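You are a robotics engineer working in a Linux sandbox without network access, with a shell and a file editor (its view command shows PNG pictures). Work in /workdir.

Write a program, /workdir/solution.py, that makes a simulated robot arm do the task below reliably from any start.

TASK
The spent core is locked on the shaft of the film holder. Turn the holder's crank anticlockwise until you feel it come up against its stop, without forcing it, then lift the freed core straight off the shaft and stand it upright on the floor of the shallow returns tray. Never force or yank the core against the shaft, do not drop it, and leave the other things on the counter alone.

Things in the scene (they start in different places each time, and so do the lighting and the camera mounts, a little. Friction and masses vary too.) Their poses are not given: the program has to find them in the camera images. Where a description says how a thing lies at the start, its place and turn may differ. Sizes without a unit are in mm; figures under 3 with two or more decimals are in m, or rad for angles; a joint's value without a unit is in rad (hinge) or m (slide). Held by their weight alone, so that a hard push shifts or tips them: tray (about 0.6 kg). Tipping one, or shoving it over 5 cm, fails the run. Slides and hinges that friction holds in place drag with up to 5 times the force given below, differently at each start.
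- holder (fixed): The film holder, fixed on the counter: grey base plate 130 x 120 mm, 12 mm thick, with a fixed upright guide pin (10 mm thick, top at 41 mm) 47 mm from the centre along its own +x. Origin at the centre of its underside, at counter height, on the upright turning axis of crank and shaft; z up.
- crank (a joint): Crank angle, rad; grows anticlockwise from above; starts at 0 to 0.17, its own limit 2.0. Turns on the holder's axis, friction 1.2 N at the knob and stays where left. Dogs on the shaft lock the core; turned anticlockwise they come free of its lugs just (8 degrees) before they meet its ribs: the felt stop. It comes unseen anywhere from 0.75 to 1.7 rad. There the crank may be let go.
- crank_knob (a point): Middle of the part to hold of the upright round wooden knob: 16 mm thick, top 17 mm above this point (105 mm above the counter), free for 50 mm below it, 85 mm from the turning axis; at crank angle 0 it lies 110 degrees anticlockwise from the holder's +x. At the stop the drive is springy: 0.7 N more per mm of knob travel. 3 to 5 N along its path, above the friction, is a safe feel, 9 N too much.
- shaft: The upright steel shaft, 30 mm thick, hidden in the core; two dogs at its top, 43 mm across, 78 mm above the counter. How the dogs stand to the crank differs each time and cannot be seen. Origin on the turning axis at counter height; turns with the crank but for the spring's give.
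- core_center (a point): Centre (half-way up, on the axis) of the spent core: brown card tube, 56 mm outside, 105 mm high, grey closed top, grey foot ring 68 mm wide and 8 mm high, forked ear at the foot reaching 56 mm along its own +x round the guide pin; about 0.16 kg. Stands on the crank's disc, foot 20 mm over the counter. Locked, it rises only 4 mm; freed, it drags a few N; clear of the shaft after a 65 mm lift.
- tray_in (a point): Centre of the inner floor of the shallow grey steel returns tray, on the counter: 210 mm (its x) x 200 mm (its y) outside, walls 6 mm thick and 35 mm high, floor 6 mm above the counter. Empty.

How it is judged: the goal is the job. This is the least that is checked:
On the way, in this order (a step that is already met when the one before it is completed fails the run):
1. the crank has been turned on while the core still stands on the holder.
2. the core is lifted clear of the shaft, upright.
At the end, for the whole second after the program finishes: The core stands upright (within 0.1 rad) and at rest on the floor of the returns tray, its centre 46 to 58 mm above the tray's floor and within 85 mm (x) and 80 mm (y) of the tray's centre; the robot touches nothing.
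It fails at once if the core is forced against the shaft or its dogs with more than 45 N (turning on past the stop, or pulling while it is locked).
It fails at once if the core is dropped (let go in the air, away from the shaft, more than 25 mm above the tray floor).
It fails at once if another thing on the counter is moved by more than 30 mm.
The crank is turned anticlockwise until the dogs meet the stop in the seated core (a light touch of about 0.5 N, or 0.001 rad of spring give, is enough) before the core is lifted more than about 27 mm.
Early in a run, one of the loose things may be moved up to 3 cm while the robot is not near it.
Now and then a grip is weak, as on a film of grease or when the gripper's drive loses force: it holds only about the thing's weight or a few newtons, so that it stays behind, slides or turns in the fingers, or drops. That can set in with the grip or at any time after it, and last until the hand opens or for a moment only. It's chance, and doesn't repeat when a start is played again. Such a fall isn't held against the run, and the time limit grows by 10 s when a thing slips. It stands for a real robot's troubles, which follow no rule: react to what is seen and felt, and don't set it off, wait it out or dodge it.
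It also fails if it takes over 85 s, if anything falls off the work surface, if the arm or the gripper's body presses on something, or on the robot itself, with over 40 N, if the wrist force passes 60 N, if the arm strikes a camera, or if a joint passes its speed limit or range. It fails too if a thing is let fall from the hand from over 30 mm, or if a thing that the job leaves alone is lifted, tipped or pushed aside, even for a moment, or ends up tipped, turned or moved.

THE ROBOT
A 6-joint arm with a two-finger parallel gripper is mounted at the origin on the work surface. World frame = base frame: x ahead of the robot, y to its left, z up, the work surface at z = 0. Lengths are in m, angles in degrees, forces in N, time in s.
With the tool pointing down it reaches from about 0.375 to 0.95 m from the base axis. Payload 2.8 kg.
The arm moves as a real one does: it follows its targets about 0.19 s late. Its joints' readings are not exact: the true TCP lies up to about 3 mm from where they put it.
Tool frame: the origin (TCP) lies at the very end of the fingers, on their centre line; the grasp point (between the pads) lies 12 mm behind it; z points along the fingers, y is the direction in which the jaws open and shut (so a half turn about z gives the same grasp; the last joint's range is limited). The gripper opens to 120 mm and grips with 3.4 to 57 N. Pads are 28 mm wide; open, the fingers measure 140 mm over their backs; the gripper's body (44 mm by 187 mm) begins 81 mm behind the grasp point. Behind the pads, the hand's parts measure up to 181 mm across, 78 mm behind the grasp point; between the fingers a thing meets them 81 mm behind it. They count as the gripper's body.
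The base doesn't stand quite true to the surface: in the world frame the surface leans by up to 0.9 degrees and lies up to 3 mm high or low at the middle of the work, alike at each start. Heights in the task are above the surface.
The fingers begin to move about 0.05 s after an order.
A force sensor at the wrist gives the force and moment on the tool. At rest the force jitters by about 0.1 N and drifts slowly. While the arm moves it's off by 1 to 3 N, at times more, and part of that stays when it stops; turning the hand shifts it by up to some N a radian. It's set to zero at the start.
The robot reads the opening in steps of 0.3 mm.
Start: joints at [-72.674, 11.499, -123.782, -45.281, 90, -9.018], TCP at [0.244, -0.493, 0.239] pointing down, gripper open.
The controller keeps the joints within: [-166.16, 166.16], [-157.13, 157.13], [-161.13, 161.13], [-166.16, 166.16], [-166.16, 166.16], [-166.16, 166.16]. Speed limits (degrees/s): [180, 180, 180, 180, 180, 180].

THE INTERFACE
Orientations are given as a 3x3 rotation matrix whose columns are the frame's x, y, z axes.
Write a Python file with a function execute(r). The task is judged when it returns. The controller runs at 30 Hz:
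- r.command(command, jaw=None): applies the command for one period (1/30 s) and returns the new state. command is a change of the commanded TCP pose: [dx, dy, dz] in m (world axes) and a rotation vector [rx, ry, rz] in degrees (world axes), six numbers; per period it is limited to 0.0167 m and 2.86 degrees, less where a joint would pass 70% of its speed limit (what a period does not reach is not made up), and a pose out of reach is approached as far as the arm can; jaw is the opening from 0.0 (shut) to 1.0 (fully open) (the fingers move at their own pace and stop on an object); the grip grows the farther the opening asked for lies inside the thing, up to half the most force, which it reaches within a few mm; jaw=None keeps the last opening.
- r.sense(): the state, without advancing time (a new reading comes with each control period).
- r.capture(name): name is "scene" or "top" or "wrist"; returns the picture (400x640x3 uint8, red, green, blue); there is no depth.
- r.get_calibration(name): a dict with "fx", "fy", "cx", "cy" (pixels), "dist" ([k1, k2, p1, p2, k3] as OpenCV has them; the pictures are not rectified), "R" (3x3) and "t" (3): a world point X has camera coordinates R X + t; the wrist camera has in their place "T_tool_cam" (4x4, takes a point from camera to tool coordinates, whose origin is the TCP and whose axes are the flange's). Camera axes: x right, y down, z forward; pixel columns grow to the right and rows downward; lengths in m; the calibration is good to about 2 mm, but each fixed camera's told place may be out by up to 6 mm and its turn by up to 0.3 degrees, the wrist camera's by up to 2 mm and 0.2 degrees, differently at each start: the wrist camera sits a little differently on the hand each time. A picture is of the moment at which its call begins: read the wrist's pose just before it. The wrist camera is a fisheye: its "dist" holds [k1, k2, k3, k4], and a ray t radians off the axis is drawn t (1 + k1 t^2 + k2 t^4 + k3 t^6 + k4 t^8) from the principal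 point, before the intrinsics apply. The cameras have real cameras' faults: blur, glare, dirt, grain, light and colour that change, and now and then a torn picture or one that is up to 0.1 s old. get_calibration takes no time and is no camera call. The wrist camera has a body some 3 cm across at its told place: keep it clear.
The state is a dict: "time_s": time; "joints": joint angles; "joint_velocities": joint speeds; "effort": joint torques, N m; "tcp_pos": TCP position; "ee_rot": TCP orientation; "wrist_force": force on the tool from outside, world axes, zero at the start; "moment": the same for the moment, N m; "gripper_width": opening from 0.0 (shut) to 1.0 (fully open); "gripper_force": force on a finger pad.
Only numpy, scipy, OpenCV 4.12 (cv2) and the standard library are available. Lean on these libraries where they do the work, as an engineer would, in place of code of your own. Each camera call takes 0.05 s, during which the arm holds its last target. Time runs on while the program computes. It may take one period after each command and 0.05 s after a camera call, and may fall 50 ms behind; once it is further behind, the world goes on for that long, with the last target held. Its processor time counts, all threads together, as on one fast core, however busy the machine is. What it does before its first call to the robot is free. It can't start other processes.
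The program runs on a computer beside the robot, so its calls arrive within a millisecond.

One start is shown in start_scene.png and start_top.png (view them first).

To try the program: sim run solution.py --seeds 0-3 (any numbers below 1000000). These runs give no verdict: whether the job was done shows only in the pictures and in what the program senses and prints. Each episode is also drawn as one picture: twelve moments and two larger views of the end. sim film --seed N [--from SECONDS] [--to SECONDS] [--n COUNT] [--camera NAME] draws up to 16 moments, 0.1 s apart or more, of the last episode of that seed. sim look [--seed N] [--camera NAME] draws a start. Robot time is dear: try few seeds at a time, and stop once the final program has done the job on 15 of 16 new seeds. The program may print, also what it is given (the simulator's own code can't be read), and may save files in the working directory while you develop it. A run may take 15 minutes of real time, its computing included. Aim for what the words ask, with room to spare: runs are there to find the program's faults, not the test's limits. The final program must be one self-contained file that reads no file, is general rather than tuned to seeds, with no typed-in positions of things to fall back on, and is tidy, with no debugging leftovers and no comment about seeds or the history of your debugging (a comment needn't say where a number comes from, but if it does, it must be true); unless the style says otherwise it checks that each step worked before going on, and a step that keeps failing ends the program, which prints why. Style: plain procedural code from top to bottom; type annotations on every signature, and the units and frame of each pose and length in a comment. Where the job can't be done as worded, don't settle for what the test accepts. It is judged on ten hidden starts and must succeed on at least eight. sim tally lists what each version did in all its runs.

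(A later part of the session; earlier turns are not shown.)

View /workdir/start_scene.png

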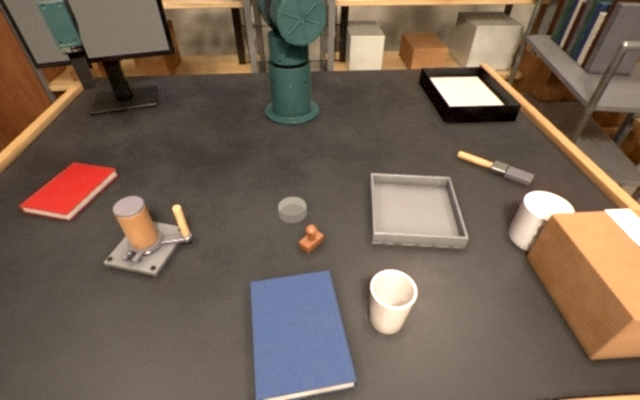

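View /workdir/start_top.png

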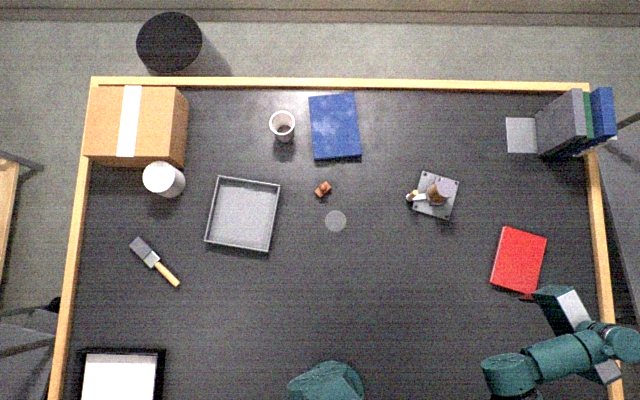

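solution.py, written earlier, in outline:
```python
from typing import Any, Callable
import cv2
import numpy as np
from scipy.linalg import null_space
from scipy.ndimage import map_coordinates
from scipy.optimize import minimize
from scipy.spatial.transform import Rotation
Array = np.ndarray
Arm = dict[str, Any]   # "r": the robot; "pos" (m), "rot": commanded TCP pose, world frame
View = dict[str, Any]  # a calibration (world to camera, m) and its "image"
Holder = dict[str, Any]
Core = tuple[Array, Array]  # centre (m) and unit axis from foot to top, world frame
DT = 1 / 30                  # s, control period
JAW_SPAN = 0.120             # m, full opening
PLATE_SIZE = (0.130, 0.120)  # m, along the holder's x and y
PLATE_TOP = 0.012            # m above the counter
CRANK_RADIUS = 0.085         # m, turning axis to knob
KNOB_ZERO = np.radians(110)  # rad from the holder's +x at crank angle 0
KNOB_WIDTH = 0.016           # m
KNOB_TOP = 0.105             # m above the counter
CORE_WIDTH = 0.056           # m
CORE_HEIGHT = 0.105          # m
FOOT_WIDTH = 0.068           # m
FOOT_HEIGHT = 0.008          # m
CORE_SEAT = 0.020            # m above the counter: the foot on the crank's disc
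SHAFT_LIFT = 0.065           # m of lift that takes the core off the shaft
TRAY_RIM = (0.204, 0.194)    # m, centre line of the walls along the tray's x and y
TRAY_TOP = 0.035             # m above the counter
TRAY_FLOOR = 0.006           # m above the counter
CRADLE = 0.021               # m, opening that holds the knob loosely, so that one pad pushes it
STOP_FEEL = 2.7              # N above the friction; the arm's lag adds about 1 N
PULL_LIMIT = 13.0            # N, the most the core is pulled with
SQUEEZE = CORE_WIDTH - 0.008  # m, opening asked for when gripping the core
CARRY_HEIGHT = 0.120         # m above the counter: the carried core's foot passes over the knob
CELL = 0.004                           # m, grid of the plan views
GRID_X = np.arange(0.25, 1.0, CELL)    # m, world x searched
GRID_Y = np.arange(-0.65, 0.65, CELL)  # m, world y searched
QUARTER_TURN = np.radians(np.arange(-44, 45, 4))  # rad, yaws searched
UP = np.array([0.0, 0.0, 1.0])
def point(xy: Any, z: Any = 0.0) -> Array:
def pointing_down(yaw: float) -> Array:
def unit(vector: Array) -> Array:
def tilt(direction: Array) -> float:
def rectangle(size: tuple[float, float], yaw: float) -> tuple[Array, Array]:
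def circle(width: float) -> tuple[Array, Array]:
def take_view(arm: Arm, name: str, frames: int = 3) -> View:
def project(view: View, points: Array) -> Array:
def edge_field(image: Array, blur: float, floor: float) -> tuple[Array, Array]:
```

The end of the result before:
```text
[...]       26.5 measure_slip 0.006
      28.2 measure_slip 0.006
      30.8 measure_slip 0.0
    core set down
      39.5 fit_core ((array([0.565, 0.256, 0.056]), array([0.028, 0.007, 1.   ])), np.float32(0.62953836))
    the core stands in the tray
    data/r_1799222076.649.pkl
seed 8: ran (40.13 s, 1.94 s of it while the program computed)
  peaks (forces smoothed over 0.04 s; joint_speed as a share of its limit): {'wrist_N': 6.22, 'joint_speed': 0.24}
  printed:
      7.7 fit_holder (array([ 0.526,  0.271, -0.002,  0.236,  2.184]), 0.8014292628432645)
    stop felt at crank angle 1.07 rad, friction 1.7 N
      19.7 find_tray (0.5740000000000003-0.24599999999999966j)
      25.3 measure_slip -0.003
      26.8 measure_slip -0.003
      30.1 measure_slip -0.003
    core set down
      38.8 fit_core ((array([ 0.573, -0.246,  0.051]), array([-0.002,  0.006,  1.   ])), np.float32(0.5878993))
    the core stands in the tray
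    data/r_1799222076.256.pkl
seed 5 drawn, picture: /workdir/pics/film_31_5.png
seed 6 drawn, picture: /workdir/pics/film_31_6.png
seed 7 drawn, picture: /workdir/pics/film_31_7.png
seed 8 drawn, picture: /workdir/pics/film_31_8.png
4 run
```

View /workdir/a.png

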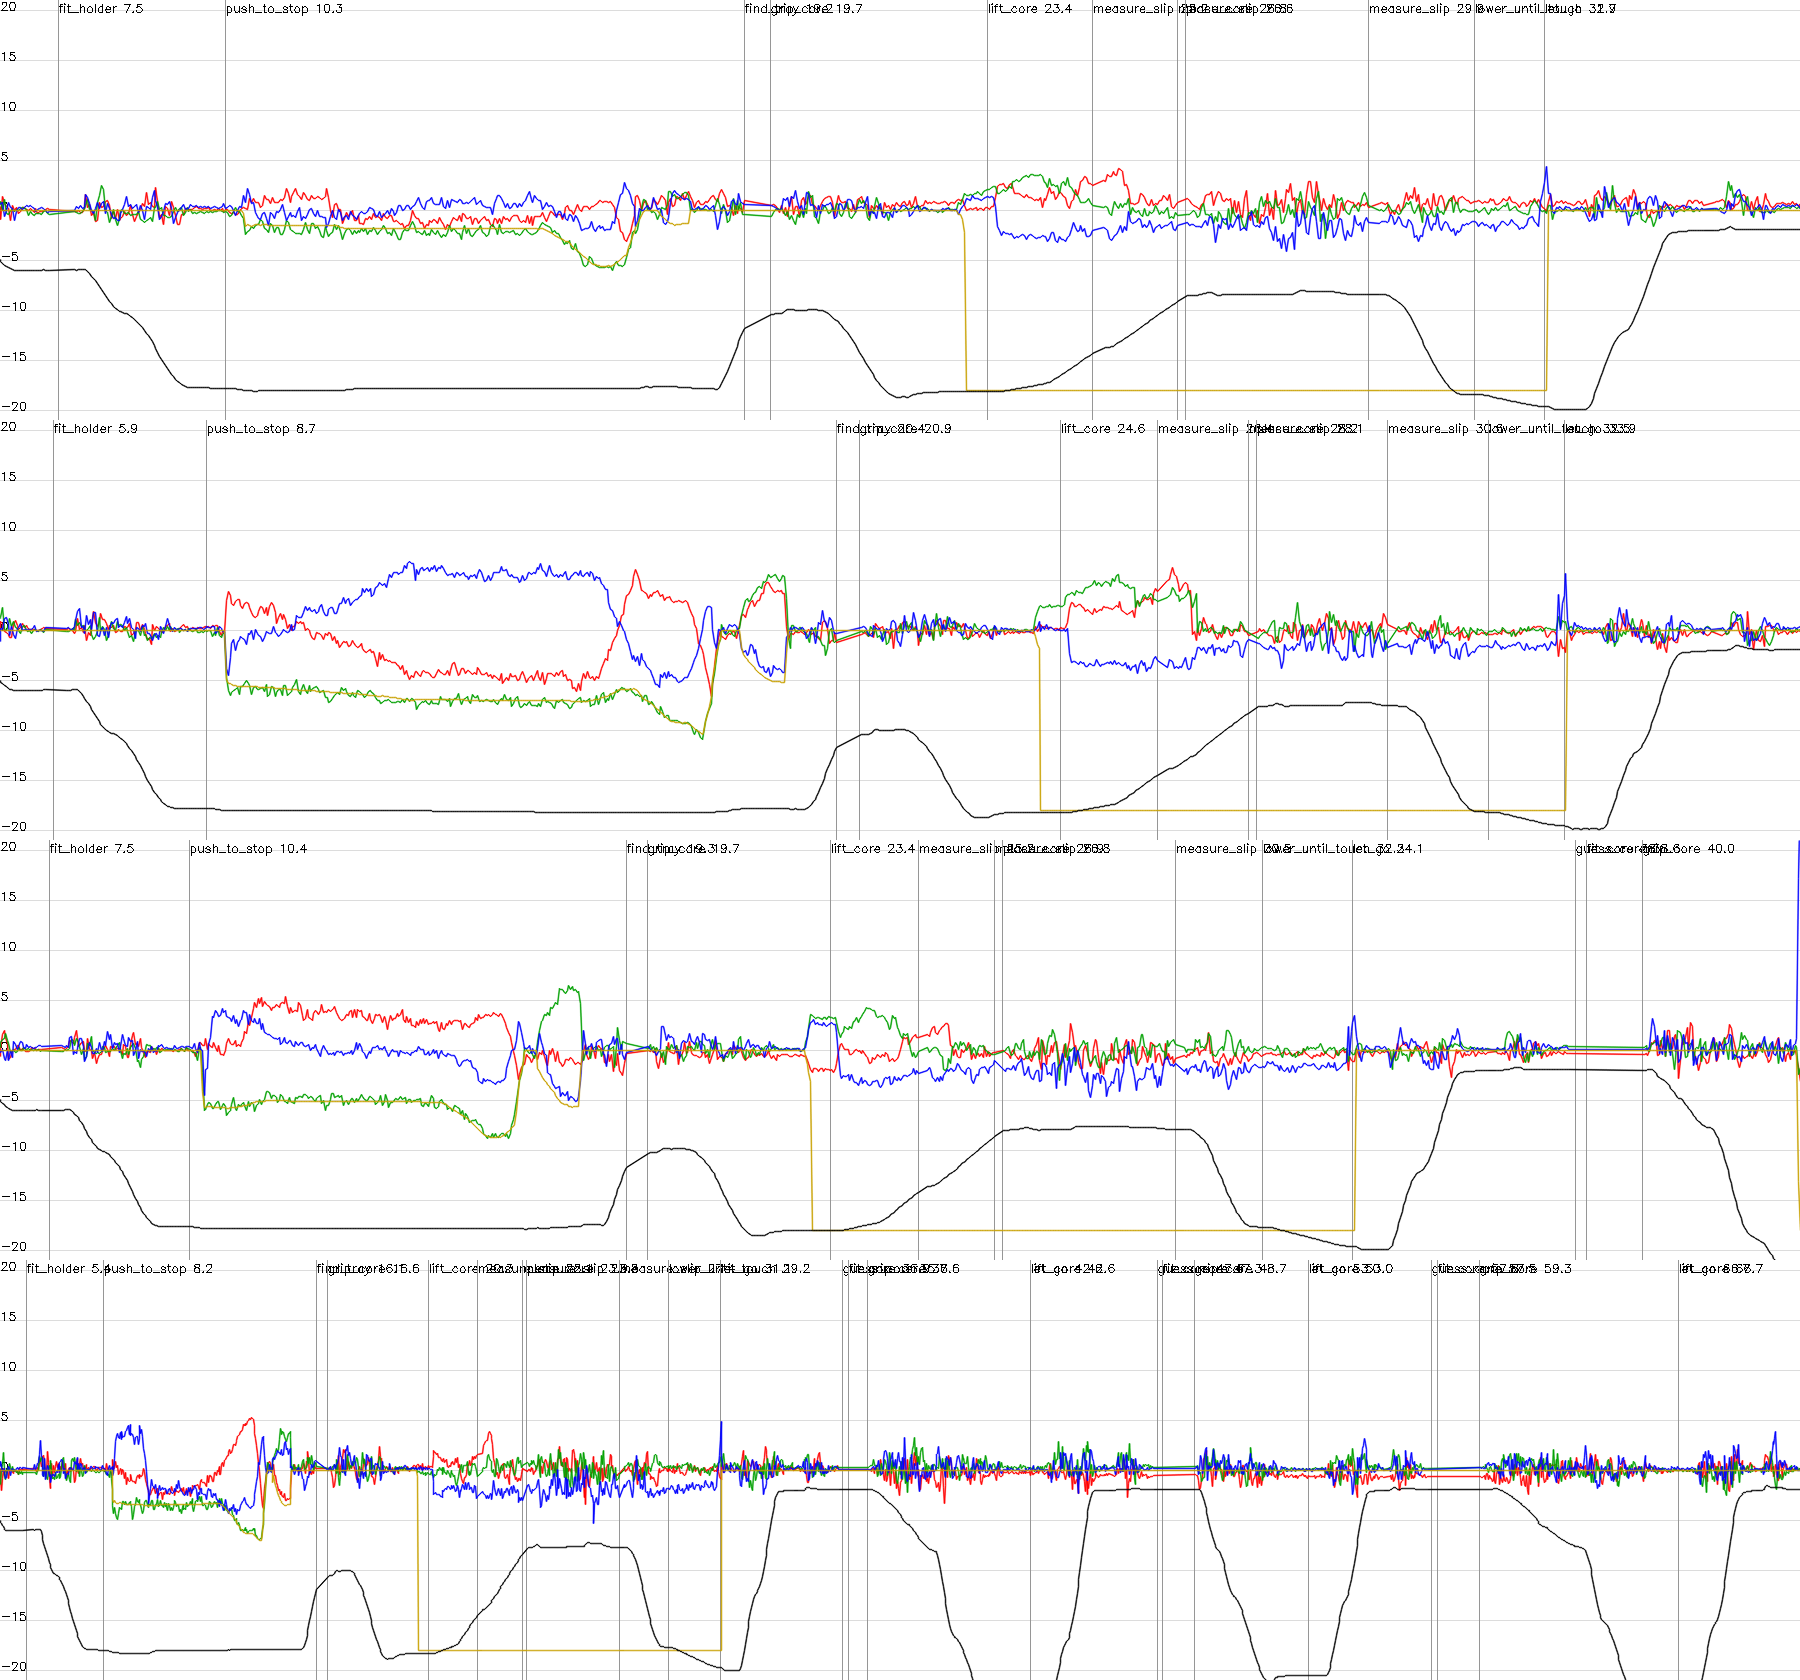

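```bash
cd /workdir; cat > t3.py <<'E'
import pickle,glob,sys,cv2,numpy as np
import solution as S
np.set_printoptions(precision=3,suppress=True,linewidth=200)
def draw(v,core,col,im):
    c,a=core; n=S.null_space(a[None]).T; t=np.linspace(0,6.283,40)[:,None]; o=np.cos(t)*n[0]+np.sin(t)*n[1]
    for r,h in((.028,.0525),(.034,-.0525)): cv2.polylines(im,[S.project(v,c+r*o+h*a).astype('i4')],True,col,1)
rows=[]
for f in sys.argv[1:]:
    L=pickle.load(open(f,'rb'))
    G=[x for x in L['v'] if x[0]=='guess_core'][0]; views=G[1][0]
    gs=S.guess_core(*G[1]); core,sc=S.fit_core(views,gs); print(f,core,sc)
    row=[]
    for v in views:
        im=v['image'][...,::-1].astype('u1').copy()
        for g in gs: draw(v,g,(255,0,0),im)
        draw(v,core,(0,255,0),im); row.append(im)
    row.append(cv2.cvtColor((S.brownness(views[0])*255).astype('u1'),cv2.COLOR_GRAY2BGR))
    rows.append(np.hstack(row))
cv2.imwrite('a.png',np.vstack(rows))
E
python3 t3.py data/r_*
```

View /workdir/a.png

```text
data/r_1799222076.256.pkl (array([ 0.573, -0.246,  0.051]), array([-0.002,  0.006,  1.   ])) 0.5878993
data/r_1799222076.649.pkl (array([0.565, 0.256, 0.056]), array([0.028, 0.007, 1.   ])) 0.62953836
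data/r_1799222079.000.pkl (array([ 0.527, -0.2  ,  0.002]), array([-0.876,  0.214,  0.432])) 0.4129291
data/r_1799222096.963.pkl (array([0.586, 0.055, 0.017]), array([0.239, 0.506, 0.829])) 0.44119513
```

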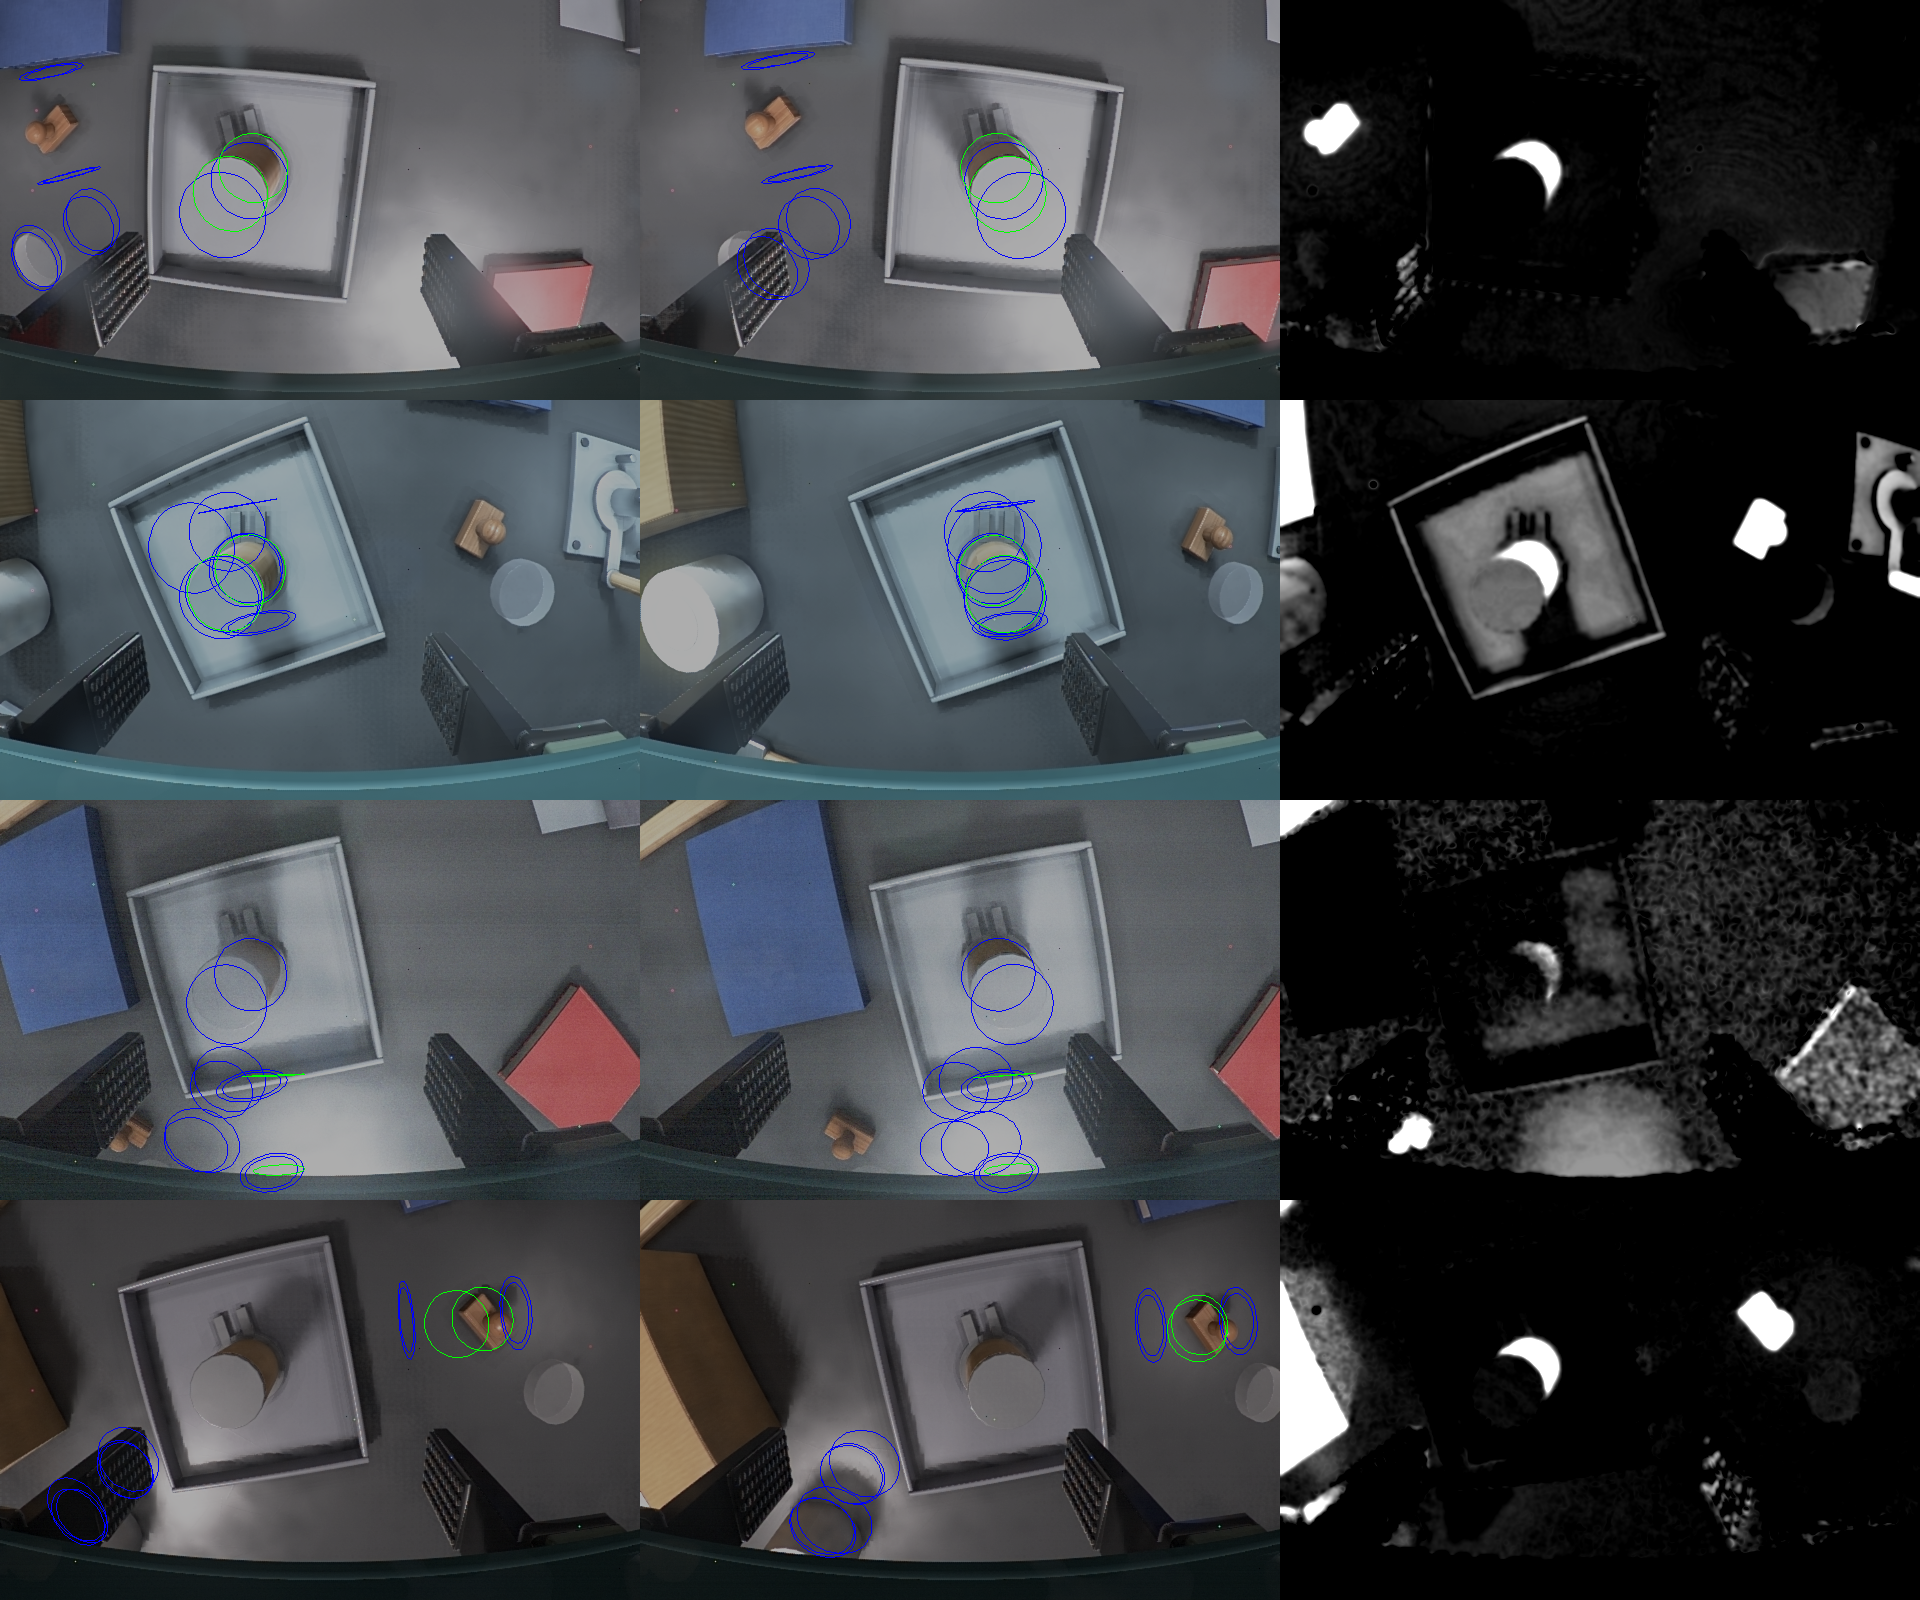

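```bash
cd /workdir; cat > t4.py <<'E'
import pickle,glob,sys,cv2,numpy as np
import solution as S
def brown(v):
    image = cv2.GaussianBlur(v["image"], (0, 0), 1.5)
    grey = np.median(image[::4, ::4], axis=(0, 1)) + 1
    red, green, blue = cv2.split(image * (grey.mean() / grey).astype('f4'))
    warm=np.minimum(red-blue,4*np.minimum(red-green,green-blue))
    return np.clip(warm/(green+0.3*grey.mean())/0.25-0.3,0,1)
vs=[]
for f in sorted(glob.glob('data/r_*')):
    L=pickle.load(open(f,'rb'))
    vs+=[[x for x in L['v'] if x[0]=='guess_core'][0][1][0][0],[x for x in L['v'] if x[0]=='measure_slip'][1][1]]
for f in sorted(glob.glob('data/w_*')): vs.append(pickle.load(open(f,'rb'))[2][1])
for f in sorted(glob.glob('data/p_*'))[:12]: vs.append(dict(image=np.median(pickle.load(open(f,'rb'))['scene'][1],0).astype('f4')))
o=[cv2.resize(np.hstack([v['image'][...,::-1],np.dstack([brown(v)*255]*3)]).astype('u1'),None,fx=.5,fy=.5) for v in vs]
cv2.imwrite('a.png',np.vstack([np.hstack(o[i:i+3]) for i in range(0,24,3)]))
E
python3 t4.py
```

View /workdir/a.png

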